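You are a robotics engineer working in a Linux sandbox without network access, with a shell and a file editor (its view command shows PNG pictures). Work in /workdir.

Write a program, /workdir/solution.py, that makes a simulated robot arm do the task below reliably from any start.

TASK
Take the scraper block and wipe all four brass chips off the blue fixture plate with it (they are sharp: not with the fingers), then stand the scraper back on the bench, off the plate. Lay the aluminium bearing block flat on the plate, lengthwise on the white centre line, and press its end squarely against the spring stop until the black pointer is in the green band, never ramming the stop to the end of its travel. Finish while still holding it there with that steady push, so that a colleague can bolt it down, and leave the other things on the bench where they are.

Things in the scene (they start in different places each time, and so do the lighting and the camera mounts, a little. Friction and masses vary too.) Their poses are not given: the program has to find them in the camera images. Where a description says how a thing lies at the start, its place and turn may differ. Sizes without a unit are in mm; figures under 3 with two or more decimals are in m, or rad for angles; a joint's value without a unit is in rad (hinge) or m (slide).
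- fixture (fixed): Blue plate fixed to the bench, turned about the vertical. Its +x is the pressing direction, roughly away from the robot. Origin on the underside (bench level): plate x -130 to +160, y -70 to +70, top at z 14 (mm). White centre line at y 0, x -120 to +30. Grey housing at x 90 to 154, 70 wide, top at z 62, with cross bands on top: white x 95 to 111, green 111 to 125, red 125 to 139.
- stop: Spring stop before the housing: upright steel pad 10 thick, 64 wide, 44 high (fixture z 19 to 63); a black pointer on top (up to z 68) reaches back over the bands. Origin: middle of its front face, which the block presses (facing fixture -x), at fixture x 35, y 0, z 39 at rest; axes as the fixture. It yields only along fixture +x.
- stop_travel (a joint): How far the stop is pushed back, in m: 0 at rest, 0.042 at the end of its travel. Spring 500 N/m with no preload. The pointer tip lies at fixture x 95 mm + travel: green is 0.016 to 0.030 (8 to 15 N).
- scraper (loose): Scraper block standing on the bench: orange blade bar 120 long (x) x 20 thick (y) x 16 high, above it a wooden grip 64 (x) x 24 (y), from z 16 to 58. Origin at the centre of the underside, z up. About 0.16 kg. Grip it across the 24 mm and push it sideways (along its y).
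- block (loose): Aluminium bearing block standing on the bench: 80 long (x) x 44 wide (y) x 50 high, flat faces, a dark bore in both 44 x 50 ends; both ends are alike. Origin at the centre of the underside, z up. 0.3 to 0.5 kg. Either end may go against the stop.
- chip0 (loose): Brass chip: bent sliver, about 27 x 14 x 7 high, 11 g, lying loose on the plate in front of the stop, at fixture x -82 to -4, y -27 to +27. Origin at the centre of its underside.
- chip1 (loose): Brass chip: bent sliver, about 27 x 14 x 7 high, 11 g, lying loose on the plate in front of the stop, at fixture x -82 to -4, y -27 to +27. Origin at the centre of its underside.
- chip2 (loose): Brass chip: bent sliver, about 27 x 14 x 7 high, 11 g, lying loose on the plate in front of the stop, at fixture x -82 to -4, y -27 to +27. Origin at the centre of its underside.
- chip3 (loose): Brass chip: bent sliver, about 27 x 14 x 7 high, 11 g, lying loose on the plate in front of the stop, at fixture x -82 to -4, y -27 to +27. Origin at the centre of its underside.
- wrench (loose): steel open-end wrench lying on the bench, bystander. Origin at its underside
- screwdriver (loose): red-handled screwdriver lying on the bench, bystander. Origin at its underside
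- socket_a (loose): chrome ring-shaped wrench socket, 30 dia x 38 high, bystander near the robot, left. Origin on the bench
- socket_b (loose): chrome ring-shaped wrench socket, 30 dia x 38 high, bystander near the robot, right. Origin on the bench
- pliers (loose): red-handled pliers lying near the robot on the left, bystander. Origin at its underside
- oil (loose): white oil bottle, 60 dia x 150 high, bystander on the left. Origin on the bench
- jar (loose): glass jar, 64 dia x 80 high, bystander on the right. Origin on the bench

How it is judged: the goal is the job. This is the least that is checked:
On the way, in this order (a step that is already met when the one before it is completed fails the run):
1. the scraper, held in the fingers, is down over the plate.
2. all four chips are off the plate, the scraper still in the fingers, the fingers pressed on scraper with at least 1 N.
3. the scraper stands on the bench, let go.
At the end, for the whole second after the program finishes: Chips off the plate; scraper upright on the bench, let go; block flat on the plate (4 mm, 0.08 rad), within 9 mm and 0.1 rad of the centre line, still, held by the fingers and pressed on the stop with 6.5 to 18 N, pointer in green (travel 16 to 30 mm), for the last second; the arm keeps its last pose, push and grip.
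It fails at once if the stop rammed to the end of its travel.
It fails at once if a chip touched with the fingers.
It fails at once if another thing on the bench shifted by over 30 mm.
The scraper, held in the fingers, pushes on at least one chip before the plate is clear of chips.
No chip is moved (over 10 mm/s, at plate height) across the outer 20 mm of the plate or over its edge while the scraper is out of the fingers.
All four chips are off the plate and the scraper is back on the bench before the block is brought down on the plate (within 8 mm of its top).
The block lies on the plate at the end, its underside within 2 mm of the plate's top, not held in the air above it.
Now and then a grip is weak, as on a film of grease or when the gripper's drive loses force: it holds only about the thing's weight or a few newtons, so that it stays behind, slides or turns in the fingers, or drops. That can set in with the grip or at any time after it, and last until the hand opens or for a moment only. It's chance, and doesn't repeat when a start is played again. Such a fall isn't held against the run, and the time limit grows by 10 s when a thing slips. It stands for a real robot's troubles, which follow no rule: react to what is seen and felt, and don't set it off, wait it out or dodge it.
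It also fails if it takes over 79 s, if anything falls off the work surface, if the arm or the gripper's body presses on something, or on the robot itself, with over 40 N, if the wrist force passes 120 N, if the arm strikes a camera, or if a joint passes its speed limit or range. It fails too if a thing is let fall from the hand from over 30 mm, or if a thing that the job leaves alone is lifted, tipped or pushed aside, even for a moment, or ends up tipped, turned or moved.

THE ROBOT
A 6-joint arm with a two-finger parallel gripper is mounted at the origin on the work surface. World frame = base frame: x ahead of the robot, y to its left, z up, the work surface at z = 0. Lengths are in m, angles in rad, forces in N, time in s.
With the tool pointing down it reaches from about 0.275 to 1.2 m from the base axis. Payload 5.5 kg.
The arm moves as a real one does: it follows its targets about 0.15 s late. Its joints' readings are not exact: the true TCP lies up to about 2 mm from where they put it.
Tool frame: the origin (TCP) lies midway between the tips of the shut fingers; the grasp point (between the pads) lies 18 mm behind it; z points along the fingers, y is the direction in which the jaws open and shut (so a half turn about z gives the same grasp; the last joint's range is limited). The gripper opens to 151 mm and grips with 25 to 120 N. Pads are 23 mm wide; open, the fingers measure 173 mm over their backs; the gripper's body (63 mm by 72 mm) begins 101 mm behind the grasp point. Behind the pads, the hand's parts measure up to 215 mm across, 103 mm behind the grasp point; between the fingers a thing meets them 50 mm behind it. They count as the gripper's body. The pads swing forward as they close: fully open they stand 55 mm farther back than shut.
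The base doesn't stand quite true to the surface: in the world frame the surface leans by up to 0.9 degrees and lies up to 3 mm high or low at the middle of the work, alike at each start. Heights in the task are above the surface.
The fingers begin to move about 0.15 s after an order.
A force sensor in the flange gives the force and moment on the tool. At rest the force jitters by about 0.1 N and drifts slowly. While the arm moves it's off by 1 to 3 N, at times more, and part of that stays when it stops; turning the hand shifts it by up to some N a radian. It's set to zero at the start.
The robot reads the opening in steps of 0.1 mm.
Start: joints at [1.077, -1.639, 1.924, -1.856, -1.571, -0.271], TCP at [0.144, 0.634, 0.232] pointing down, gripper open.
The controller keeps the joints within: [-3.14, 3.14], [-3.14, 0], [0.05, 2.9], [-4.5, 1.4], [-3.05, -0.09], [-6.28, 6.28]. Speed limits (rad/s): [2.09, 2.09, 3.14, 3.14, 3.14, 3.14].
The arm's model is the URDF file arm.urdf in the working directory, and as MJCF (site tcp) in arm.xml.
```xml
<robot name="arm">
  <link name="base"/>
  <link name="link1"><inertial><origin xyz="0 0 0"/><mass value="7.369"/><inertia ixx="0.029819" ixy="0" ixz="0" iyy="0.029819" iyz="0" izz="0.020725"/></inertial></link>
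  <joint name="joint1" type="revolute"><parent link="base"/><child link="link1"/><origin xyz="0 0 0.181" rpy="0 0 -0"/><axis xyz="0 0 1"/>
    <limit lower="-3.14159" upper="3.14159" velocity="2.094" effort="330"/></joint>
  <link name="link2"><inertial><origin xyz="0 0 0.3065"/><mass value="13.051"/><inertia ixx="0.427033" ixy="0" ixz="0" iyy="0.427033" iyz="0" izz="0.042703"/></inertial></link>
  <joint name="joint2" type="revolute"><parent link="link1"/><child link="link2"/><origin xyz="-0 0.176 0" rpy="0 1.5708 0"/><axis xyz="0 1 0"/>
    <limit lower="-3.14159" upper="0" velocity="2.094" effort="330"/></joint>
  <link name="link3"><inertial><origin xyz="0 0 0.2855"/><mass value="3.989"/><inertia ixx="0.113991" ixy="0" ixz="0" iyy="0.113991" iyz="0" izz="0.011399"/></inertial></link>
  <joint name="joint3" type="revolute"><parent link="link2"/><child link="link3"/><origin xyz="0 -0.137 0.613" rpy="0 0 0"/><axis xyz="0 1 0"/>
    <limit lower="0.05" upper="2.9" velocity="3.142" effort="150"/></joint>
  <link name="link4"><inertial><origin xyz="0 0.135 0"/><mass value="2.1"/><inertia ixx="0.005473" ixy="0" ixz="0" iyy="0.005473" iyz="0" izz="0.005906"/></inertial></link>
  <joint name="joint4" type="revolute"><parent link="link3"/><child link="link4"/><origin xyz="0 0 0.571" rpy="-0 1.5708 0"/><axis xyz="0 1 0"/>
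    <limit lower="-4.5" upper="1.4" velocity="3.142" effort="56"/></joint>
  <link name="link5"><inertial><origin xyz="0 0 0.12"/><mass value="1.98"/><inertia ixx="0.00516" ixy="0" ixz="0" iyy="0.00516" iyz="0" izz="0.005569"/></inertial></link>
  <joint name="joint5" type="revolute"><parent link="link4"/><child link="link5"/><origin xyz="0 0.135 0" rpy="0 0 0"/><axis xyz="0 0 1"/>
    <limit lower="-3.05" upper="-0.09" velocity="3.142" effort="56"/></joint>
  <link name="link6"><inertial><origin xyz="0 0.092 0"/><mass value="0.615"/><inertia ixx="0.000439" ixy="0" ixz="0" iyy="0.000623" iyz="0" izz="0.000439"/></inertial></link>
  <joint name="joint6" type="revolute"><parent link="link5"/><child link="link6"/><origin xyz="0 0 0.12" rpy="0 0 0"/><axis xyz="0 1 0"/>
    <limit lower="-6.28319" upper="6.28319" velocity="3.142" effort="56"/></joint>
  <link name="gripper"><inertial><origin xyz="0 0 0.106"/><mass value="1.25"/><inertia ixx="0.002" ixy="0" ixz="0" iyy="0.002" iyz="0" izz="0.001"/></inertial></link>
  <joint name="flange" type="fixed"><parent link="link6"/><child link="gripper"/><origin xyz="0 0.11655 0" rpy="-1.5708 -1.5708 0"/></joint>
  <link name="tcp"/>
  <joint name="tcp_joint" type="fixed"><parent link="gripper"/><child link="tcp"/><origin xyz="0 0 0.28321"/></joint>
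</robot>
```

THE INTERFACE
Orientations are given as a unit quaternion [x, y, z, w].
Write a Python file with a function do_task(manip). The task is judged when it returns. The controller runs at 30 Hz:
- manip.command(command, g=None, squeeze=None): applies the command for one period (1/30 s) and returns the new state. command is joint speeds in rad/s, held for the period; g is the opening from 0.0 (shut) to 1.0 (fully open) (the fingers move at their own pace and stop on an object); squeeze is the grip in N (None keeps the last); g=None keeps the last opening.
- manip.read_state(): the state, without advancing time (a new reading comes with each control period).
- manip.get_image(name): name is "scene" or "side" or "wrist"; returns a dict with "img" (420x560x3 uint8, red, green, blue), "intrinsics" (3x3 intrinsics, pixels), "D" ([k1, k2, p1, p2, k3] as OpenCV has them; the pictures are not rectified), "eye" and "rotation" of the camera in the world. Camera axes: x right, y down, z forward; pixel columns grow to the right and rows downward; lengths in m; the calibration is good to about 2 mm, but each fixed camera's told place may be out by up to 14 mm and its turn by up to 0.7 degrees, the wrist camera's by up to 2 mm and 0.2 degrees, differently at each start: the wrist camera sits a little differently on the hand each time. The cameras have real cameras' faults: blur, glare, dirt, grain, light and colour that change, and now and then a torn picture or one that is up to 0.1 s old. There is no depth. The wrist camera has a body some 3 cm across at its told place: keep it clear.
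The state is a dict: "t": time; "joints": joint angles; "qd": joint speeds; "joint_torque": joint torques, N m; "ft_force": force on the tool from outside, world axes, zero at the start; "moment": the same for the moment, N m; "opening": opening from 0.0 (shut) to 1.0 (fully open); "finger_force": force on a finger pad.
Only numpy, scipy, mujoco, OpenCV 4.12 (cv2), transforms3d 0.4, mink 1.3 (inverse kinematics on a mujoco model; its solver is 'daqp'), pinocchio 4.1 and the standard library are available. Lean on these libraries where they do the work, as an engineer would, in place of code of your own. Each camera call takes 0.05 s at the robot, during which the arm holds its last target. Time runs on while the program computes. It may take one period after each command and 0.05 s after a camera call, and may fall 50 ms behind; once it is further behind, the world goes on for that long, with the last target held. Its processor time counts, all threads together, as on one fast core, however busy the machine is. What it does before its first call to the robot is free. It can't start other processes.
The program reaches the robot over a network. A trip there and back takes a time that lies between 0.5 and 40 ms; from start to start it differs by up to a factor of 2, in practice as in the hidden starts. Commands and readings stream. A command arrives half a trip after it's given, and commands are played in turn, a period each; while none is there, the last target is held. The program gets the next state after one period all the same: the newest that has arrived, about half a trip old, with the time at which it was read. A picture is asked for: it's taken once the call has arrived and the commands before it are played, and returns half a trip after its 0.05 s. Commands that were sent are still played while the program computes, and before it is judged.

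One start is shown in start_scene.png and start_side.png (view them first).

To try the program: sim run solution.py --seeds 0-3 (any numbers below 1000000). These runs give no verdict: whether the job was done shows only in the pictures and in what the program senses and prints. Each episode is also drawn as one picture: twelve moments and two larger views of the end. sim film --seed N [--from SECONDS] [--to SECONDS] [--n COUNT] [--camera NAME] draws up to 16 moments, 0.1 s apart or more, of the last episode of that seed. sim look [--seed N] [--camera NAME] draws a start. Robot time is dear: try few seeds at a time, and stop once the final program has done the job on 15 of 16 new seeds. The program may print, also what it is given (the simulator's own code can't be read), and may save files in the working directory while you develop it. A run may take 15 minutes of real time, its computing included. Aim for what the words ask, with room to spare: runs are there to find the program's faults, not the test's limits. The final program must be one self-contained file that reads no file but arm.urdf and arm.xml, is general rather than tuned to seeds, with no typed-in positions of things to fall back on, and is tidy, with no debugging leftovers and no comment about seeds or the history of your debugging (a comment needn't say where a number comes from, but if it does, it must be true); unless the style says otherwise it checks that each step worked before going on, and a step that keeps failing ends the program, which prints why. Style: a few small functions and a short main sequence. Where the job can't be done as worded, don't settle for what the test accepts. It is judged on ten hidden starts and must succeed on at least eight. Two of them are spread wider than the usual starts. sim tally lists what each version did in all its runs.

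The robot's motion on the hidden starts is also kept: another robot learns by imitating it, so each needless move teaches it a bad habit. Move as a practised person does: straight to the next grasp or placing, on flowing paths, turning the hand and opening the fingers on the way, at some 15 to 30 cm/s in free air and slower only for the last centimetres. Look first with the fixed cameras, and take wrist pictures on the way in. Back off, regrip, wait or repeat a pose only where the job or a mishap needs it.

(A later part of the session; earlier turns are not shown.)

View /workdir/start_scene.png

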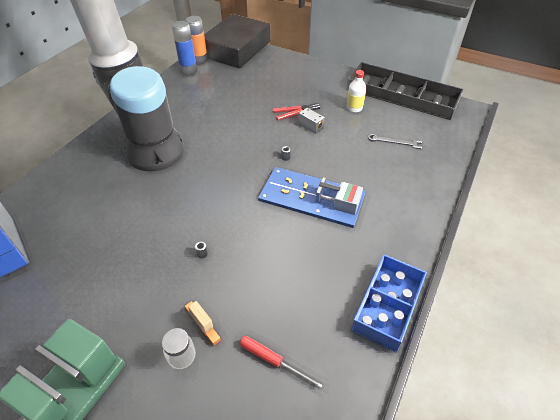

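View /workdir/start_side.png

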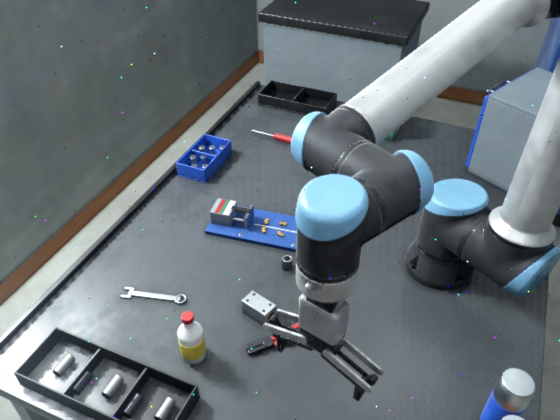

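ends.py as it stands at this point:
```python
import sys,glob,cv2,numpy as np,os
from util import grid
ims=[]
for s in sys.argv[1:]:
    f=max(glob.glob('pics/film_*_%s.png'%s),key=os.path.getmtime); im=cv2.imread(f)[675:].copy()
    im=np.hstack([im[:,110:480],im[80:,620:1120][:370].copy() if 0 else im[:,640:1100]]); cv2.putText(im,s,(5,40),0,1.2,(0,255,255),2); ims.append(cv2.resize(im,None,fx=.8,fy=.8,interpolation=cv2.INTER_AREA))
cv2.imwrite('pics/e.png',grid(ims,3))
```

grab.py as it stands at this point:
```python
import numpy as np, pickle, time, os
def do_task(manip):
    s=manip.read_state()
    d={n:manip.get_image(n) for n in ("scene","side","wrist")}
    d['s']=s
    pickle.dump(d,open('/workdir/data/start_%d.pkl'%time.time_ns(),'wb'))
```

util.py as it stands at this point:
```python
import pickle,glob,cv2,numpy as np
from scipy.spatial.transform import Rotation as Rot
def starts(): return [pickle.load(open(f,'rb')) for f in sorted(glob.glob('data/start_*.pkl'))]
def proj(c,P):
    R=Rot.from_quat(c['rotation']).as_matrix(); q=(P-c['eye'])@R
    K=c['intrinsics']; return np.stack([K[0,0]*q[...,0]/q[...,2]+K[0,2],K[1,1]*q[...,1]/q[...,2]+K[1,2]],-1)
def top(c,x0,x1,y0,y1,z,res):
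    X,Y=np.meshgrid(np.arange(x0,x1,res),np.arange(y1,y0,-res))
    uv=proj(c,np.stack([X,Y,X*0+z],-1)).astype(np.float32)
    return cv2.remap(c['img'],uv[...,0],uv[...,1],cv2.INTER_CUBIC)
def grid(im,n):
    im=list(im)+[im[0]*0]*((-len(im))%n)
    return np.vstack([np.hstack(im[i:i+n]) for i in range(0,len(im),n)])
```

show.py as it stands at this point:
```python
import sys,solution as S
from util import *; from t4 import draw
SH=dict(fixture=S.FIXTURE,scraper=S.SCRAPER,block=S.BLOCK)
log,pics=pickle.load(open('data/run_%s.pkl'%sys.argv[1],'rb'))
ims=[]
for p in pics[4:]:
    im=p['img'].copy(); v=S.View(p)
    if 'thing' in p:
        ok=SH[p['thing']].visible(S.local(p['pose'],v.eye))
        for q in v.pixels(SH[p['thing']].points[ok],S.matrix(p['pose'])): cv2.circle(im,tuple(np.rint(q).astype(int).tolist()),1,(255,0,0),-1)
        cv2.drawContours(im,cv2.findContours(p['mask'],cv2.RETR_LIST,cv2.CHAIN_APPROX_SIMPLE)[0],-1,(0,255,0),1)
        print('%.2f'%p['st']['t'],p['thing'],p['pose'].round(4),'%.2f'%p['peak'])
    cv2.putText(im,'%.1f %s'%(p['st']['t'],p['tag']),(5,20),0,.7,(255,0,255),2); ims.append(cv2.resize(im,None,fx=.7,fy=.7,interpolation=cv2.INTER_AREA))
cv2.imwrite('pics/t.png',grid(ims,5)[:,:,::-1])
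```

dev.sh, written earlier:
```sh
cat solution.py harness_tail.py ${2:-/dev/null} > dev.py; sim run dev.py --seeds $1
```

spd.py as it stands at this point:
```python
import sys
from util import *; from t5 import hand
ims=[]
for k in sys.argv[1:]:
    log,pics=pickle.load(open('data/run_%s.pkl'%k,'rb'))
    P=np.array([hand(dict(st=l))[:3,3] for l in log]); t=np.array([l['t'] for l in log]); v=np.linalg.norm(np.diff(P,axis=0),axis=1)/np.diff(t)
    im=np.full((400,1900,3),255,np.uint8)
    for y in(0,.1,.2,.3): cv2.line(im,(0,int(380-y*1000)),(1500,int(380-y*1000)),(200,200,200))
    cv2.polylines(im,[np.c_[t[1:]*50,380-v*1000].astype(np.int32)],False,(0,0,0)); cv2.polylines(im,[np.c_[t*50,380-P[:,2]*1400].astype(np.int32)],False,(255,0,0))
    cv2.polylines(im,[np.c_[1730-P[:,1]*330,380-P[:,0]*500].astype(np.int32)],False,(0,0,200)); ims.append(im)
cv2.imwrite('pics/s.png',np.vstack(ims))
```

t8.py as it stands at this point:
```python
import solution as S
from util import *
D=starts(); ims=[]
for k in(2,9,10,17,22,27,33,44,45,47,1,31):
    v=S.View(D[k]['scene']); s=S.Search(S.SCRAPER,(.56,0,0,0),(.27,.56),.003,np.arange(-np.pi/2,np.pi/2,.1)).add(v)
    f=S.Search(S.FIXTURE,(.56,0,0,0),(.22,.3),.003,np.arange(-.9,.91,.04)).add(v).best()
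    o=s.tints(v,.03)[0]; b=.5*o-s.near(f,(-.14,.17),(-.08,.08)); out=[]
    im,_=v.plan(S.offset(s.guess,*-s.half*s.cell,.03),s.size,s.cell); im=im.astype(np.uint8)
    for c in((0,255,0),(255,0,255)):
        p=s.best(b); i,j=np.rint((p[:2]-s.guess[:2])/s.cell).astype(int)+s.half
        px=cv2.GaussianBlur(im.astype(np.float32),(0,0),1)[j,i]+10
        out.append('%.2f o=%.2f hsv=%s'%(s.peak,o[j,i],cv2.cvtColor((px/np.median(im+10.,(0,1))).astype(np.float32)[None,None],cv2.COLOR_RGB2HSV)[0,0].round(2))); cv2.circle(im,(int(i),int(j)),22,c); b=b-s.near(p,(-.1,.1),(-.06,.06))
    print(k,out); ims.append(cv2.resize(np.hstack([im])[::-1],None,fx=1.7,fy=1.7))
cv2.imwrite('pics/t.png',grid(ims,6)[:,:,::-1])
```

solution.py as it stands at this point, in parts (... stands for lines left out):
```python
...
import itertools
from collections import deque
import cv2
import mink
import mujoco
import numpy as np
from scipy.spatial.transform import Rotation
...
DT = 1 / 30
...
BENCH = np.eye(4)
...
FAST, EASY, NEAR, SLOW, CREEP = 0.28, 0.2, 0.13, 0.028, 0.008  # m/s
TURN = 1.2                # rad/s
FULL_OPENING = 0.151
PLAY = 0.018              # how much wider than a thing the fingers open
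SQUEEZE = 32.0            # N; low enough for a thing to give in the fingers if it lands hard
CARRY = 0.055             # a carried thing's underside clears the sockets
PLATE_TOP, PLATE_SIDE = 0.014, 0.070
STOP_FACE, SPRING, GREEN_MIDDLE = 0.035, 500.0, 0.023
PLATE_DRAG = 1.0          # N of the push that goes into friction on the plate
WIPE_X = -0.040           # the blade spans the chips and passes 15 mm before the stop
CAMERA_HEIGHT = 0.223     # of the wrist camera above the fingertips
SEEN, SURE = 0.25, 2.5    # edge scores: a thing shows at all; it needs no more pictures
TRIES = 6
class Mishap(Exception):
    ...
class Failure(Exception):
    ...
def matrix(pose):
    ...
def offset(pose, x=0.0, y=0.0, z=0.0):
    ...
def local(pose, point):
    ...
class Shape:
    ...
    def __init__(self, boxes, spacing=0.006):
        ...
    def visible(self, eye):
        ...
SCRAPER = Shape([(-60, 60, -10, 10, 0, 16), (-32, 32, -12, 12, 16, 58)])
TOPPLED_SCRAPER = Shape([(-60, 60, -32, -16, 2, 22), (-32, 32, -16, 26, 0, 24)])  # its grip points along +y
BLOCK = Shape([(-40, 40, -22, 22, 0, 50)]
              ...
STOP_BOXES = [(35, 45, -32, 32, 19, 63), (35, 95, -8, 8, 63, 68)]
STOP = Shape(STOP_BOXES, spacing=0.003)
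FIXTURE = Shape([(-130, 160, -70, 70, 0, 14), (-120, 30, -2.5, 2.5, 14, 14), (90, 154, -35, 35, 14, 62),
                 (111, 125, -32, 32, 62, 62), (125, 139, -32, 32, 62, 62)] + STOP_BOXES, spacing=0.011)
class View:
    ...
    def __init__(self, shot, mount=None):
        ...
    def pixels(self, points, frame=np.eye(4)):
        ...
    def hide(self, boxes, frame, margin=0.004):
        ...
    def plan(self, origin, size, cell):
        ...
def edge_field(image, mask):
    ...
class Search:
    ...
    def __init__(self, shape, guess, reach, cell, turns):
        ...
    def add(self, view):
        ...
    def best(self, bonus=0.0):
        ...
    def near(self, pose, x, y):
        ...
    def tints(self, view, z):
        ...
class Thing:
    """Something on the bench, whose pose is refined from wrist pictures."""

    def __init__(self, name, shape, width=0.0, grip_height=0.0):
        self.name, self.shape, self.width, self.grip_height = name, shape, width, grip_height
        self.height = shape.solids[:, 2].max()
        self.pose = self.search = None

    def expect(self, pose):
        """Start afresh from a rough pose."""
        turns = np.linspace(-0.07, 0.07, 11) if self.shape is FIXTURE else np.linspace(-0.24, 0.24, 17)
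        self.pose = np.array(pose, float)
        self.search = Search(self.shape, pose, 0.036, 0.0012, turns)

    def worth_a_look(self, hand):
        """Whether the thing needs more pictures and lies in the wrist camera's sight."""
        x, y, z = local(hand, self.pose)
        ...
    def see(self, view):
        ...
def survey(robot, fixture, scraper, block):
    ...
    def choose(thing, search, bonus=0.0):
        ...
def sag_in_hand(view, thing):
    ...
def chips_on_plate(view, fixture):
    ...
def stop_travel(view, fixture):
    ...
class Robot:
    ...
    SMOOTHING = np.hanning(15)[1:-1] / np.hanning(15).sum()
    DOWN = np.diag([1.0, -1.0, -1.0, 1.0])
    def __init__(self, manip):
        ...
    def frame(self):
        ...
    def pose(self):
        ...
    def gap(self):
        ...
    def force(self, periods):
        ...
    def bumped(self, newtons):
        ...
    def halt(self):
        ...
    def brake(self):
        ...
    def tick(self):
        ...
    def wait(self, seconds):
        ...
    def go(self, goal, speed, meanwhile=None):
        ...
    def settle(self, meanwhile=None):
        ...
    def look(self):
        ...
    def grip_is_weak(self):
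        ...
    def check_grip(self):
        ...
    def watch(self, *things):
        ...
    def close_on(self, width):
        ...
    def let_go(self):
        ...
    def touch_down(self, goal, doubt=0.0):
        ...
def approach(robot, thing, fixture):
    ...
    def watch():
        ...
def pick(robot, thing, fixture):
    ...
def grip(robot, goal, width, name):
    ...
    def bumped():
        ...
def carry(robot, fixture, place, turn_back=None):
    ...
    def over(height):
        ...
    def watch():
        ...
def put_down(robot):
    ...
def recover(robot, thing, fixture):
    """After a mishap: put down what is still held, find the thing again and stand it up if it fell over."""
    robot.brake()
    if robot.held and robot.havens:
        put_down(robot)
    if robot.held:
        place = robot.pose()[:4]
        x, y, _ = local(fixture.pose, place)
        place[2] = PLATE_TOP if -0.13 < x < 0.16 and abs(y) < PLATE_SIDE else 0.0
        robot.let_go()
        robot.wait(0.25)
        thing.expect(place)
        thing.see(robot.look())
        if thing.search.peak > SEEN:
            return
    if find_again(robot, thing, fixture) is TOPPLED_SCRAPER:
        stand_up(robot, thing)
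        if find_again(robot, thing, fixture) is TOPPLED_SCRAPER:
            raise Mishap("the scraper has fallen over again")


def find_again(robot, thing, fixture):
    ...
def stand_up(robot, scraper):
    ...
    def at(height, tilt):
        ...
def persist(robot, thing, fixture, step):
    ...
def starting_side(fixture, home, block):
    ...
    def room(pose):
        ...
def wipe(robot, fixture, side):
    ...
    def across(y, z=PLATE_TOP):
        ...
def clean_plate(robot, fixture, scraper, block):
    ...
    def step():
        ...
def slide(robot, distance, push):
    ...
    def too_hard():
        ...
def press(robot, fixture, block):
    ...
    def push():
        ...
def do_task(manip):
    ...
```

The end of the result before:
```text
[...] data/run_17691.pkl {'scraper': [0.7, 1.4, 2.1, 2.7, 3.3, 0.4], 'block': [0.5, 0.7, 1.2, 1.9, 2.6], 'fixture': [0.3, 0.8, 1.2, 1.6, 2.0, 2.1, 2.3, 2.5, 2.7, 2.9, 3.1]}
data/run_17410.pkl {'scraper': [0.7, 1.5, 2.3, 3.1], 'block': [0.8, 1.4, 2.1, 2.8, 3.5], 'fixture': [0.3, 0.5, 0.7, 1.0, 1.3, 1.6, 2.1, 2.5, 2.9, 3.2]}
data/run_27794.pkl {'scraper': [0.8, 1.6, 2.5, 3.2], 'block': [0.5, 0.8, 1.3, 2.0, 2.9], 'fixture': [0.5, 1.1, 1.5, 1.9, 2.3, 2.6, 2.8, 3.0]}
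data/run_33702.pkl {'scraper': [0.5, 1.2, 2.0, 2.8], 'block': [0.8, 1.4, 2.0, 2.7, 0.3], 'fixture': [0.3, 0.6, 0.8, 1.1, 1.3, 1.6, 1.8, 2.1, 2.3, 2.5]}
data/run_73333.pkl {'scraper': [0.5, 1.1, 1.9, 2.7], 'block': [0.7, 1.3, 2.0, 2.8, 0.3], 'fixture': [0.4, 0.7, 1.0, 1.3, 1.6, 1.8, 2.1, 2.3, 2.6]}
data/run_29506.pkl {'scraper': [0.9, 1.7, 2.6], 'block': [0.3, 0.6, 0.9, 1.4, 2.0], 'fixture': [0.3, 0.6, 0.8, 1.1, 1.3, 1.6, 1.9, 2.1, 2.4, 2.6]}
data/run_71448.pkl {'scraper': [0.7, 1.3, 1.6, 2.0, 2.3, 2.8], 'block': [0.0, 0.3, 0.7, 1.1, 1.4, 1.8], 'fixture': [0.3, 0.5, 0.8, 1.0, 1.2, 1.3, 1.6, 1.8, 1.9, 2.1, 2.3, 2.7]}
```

```bash
cd /workdir; python - <<'E'
s=open('solution.py').read()
def rep(a,b):
    global s
    assert s.count(a)==1,a
    s=s.replace(a,b)
rep('''    def expect(self, pose):
        """Start afresh from a rough pose."""
        turns = np.linspace(-0.07, 0.07, 11) if self.shape is FIXTURE else np.linspace(-0.24, 0.24, 17)
''','''    def expect(self, pose, lengthwise_only=False):
        """Start afresh from a rough pose."""
        reach, turns = 0.036, np.linspace(-0.24, 0.24, 17)
        if self.shape is FIXTURE:
            turns = np.linspace(-0.07, 0.07, 11)
        if lengthwise_only:
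            reach, turns = (0.036, 0.002), np.zeros(1)
''')
rep("Search(self.shape, pose, 0.036, 0.0012, turns)","Search(self.shape, pose, reach, 0.0012, turns)")
rep("thing.expect(place)","thing.expect(place, lengthwise_only=True)")
open('solution.py','w').write(s)
E
sh dev.sh 15 inj_misc.py; sim run solution.py --seeds 1000-1007; python ends.py 15 1000 1001 1002 1003 1004 1005 1006 1007
```

View /workdir/pics/e.png

```text
seed 15: ran (35.75 s, 0.53 s of it while the program computed)
  peaks (forces smoothed over 0.04 s; joint_speed as a share of its limit): {'wrist_N': 17.18, 'joint_speed': 0.29}
  printed:
    chips are left on the plate
    27.4 s: the push on the stop doesn't hold
    holding the block on the stop: 22 mm, 10.8 N
    log 60836
seed 15 drawn, picture: /workdir/pics/film_78_15.png
1 run
seed 1000: ran (24.54 s, 0.42 s of it while the program computed)
  peaks (forces smoothed over 0.04 s; joint_speed as a share of its limit): {'wrist_N': 19.36, 'joint_speed': 0.38}
  printed:
    holding the block on the stop: 22 mm, 10.9 N
seed 1001: ran (25.18 s, 0.28 s of it while the program computed)
  peaks (forces smoothed over 0.04 s; joint_speed as a share of its limit): {'wrist_N': 16.42, 'joint_speed': 0.33}
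  printed:
    holding the block on the stop: 22 mm, 11.0 N
seed 1002: ran (23.05 s, 0.31 s of it while the program computed)
  peaks (forces smoothed over 0.04 s; joint_speed as a share of its limit): {'wrist_N': 18.26, 'joint_speed': 0.36}
  printed:
    holding the block on the stop: 22 mm, 11.1 N
seed 1003: ran (25.2 s, 0.38 s of it while the program computed)
  peaks (forces smoothed over 0.04 s; joint_speed as a share of its limit): {'wrist_N': 16.29, 'joint_speed': 0.35}
  printed:
    holding the block on the stop: 22 mm, 11.0 N
seed 1004: ran (25.51 s, 0.3 s of it while the program computed)
  peaks (forces smoothed over 0.04 s; joint_speed as a share of its limit): {'wrist_N': 17.58, 'joint_speed': 0.33}
  printed:
    holding the block on the stop: 22 mm, 10.9 N
seed 1005: ran (38.26 s, 1.93 s of it while the program computed)
  peaks (forces smoothed over 0.04 s; joint_speed as a share of its limit): {'wrist_N': 19.76, 'joint_speed': 0.47}
  printed:
    6.3 s: the scraper has moved in the fingers
    holding the block on the stop: 21 mm, 10.3 N
seed 1006: stopped at 3.76 s: the force at the wrist passed 120 N (3.76 s, 0.37 s of it while the program computed)
  peaks (forces smoothed over 0.04 s; joint_speed as a share of its limit): {'wrist_N': 128.2, 'joint_speed': 0.36}
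seed 1007: ran (24.46 s, 0.53 s of it while the program computed)
  peaks (forces smoothed over 0.04 s; joint_speed as a share of its limit): {'wrist_N': 17.65, 'joint_speed': 0.25}
  printed:
    holding the block on the stop: 22 mm, 11.0 N
seed 1000 drawn, picture: /workdir/pics/film_86_1000.png
seed 1001 drawn, picture: /workdir/pics/film_86_1001.png
seed 1002 drawn, picture: /workdir/pics/film_86_1002.png
seed 1003 drawn, picture: /workdir/pics/film_86_1003.png
seed 1004 drawn, picture: /workdir/pics/film_86_1004.png
seed 1005 drawn, picture: /workdir/pics/film_86_1005.png
seed 1006 drawn, picture: /workdir/pics/film_86_1006.png
seed 1007 drawn, picture: /workdir/pics/film_86_1007.png
8 run
```

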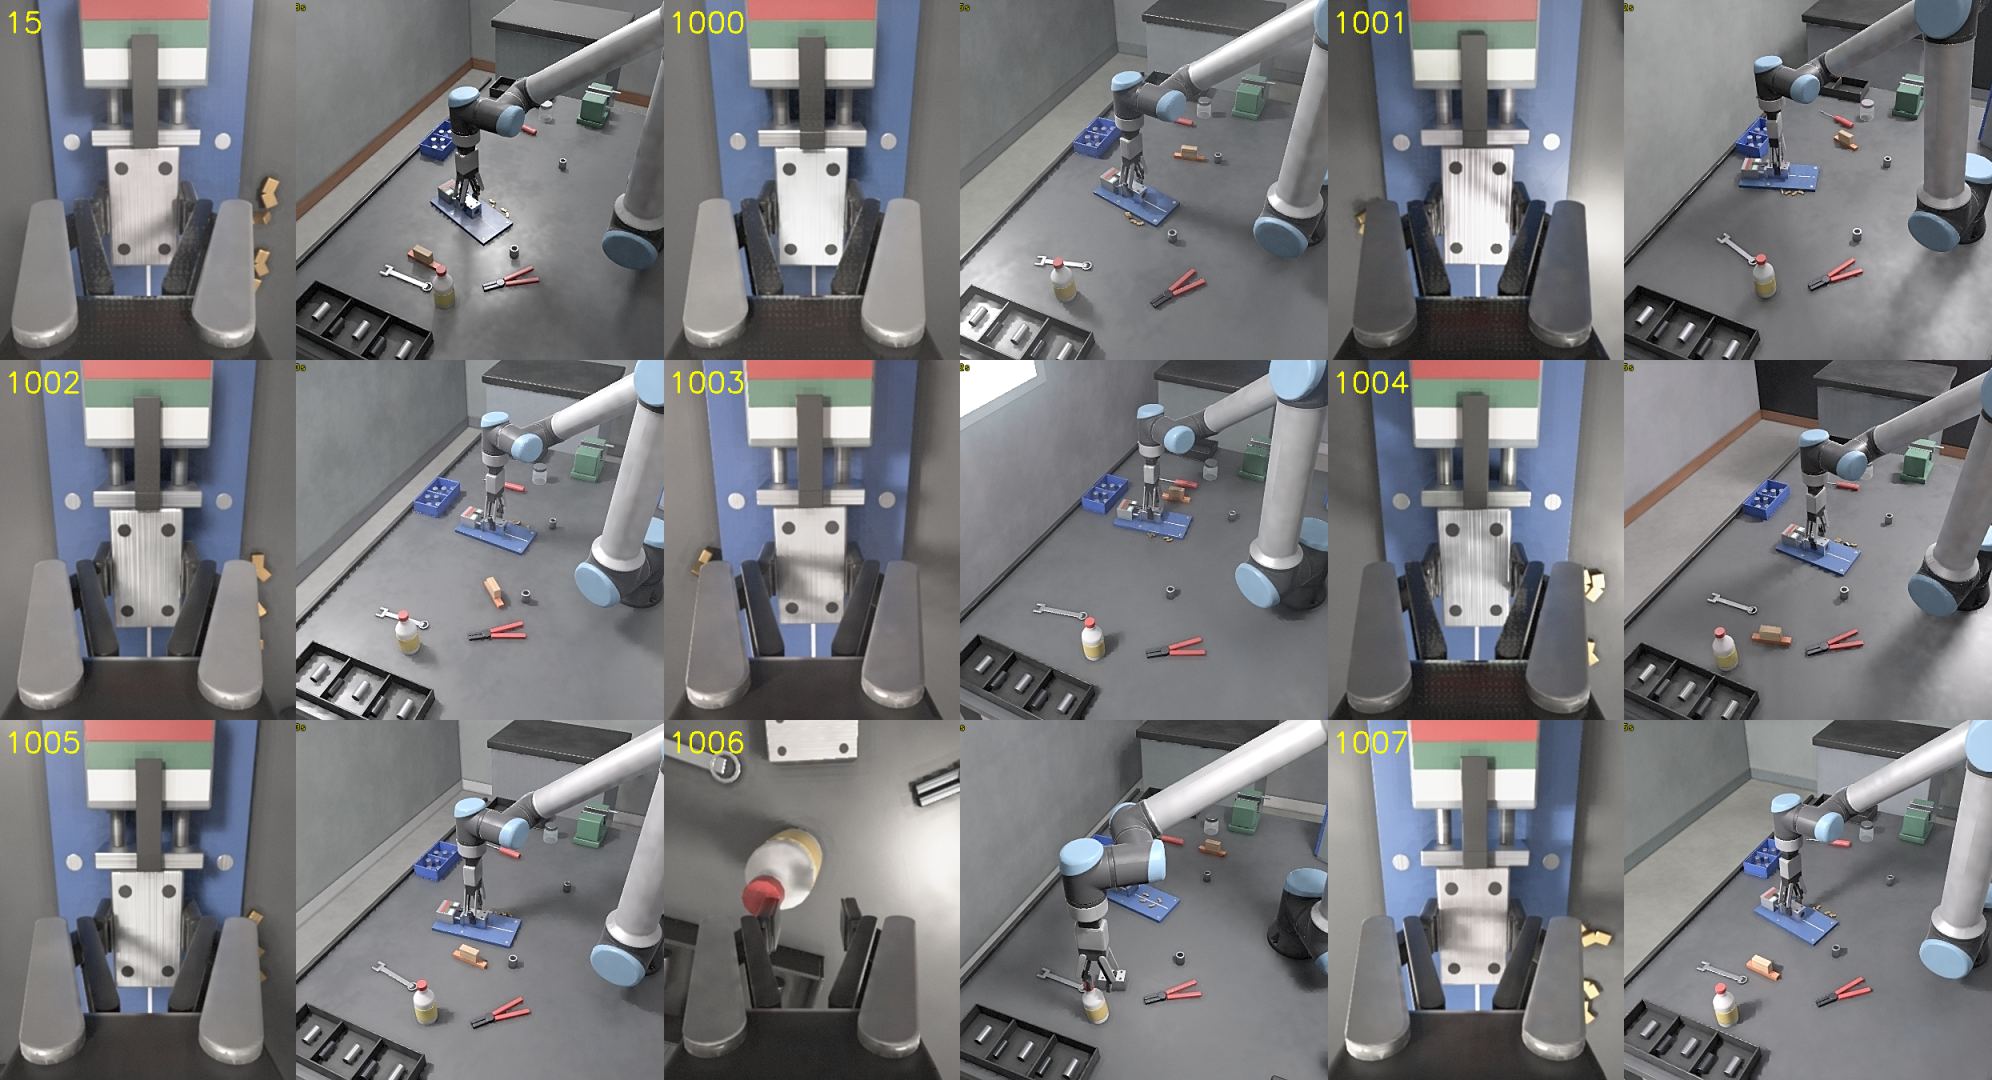

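```bash
cd /workdir; sim run grab.py --seeds 1006 | tail -1; sed -i 's/for k in(2,9.*/for k in (48,4,39,26):/; s/v,.03)\[0\]; b=.5/v,.02)[0]; b=.3/; s/s.cell,.03)/s.cell,.02)/;s/grid(ims,6)/grid(ims,4)/' t8.py; python t8.py; python -c "
from util import *
d=starts()[48]; cv2.imwrite('pics/s.png',np.hstack([d['scene']['img'],d['side']['img']])[:,:,::-1])"; sim film --seed 1005 --from 4.5 --to 10.5 --n 16 --camera wrist
```

View /workdir/pics/s.png

View /workdir/pics/t.png

View /workdir/pics/part_3_1005.png

```text
1 run
48 ['0.70 o=1.00 hsv=[36.9   0.31  0.93]', '0.64 o=0.36 hsv=[21.51  0.11  1.35]']
4 ['0.81 o=1.00 hsv=[31.82  0.33  0.71]', '0.59 o=0.97 hsv=[45.29  0.63  0.88]']
39 ['1.00 o=1.00 hsv=[27.85  0.33  1.15]', '0.79 o=1.00 hsv=[41.67  0.44  1.84]']
26 ['1.05 o=1.00 hsv=[25.2   0.35  1.53]', '0.68 o=0.62 hsv=[40.63  0.46  1.8 ]']
picture: /workdir/pics/part_3_1005.png
```

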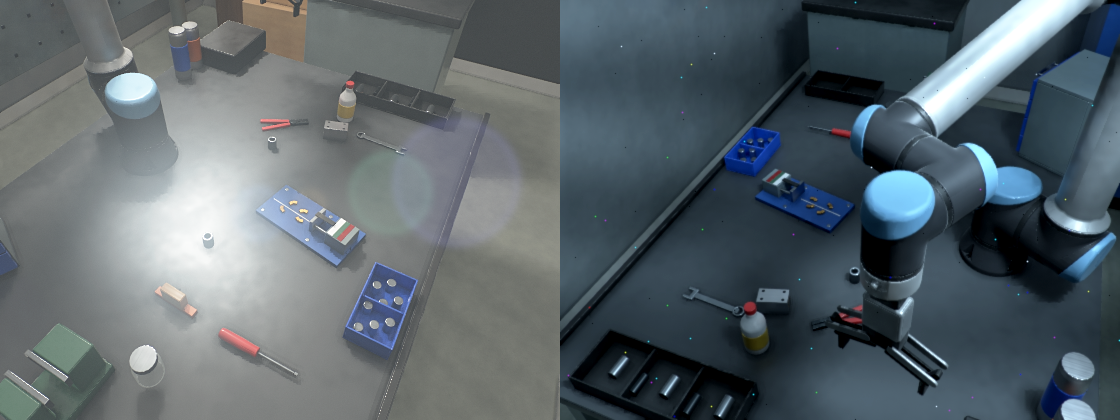

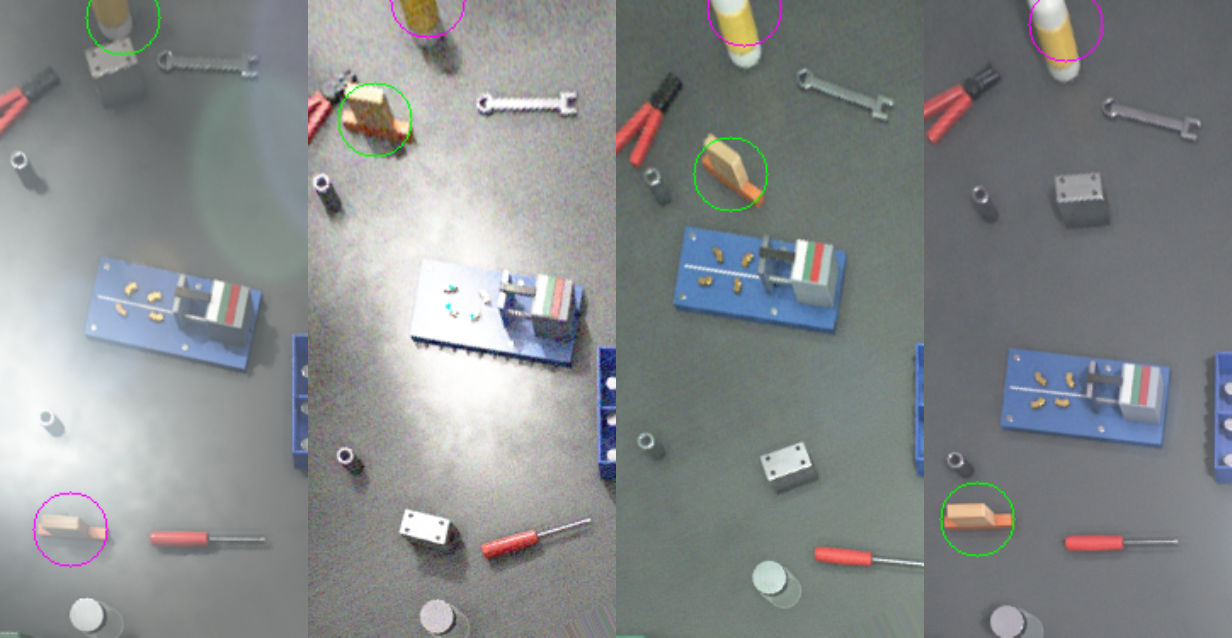

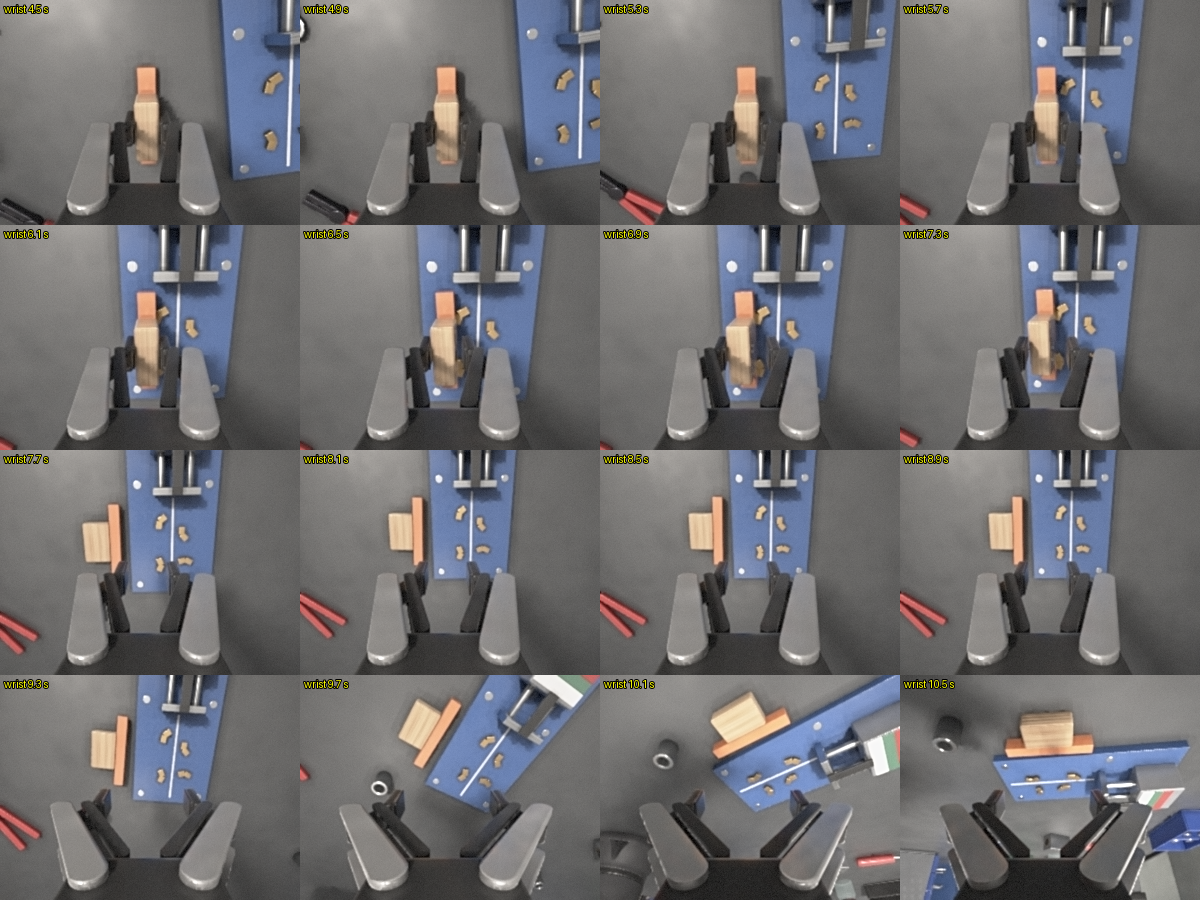

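```bash
cd /workdir; sh dev.sh 1005-1006 | tee o.txt; sim run grab.py --seeds 100-139 | tail -1; k=$(grep log o.txt | awk '{print $2}'); set -- $k; python show.py $2; cp pics/t.png pics/s.png;  python show.py $1
```

View /workdir/pics/t.png

```text
seed 1005: ran (38.35 s, 2.02 s of it while the program computed)
  peaks (forces smoothed over 0.04 s; joint_speed as a share of its limit): {'wrist_N': 20.25, 'joint_speed': 0.47}
  printed:
    6.3 s: the scraper has moved in the fingers
    holding the block on the stop: 21 mm, 10.3 N
    log 55204
seed 1006: stopped at 3.90 s: the force at the wrist passed 120 N (3.9 s, 0.51 s of it while the program computed)
  peaks (forces smoothed over 0.04 s; joint_speed as a share of its limit): {'wrist_N': 126.52, 'joint_speed': 0.36}
  printed:
    log 94645
seed 1005 drawn, picture: /workdir/pics/film_89_1005.png
seed 1006 drawn, picture: /workdir/pics/film_89_1006.png
2 run
40 run
2.83 scraper [ 0.4699  0.5298  0.     -1.4708] 0.17
3.09 scraper [ 0.4717  0.5119  0.     -1.2908] 0.36
3.36 scraper [ 0.4717  0.5119  0.     -1.2908] 0.64
3.62 scraper [ 0.4717  0.5119  0.     -1.3208] 0.90
3.88 scraper [ 0.4719  0.5107  0.     -1.3208] 1.14
2.21 scraper [ 0.4866  0.2543  0.     -0.0608] 0.83
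2.48 scraper [ 0.4866  0.2555  0.     -0.0608] 1.73
2.73 scraper [ 0.4866  0.2555  0.     -0.0608] 2.60
6.78 scraper [0.4885 0.131  0.014  0.1   ] 0.24
16.49 scraper [0.4783 0.2074 0.     0.1092] 1.57
17.49 scraper [0.4782 0.2086 0.     0.1092] 2.45
17.75 scraper [0.4782 0.2086 0.     0.1092] 3.33
18.02 fixture [0.5299 0.0967 0.     0.114 ] 0.44
18.27 fixture [0.5299 0.0967 0.     0.114 ] 0.93
18.53 fixture [0.53   0.0955 0.     0.114 ] 1.47
18.80 fixture [0.53   0.0955 0.     0.114 ] 2.02
19.06 fixture [0.53   0.0955 0.     0.114 ] 2.53
29.66 block [ 0.5036 -0.2935  0.     -0.5808] 0.57
29.92 block [ 0.5036 -0.2935  0.     -0.6108] 1.45
30.18 block [ 0.5036 -0.2935  0.     -0.6108] 2.26
30.44 block [ 0.5027 -0.2928  0.     -0.6108] 3.00
```

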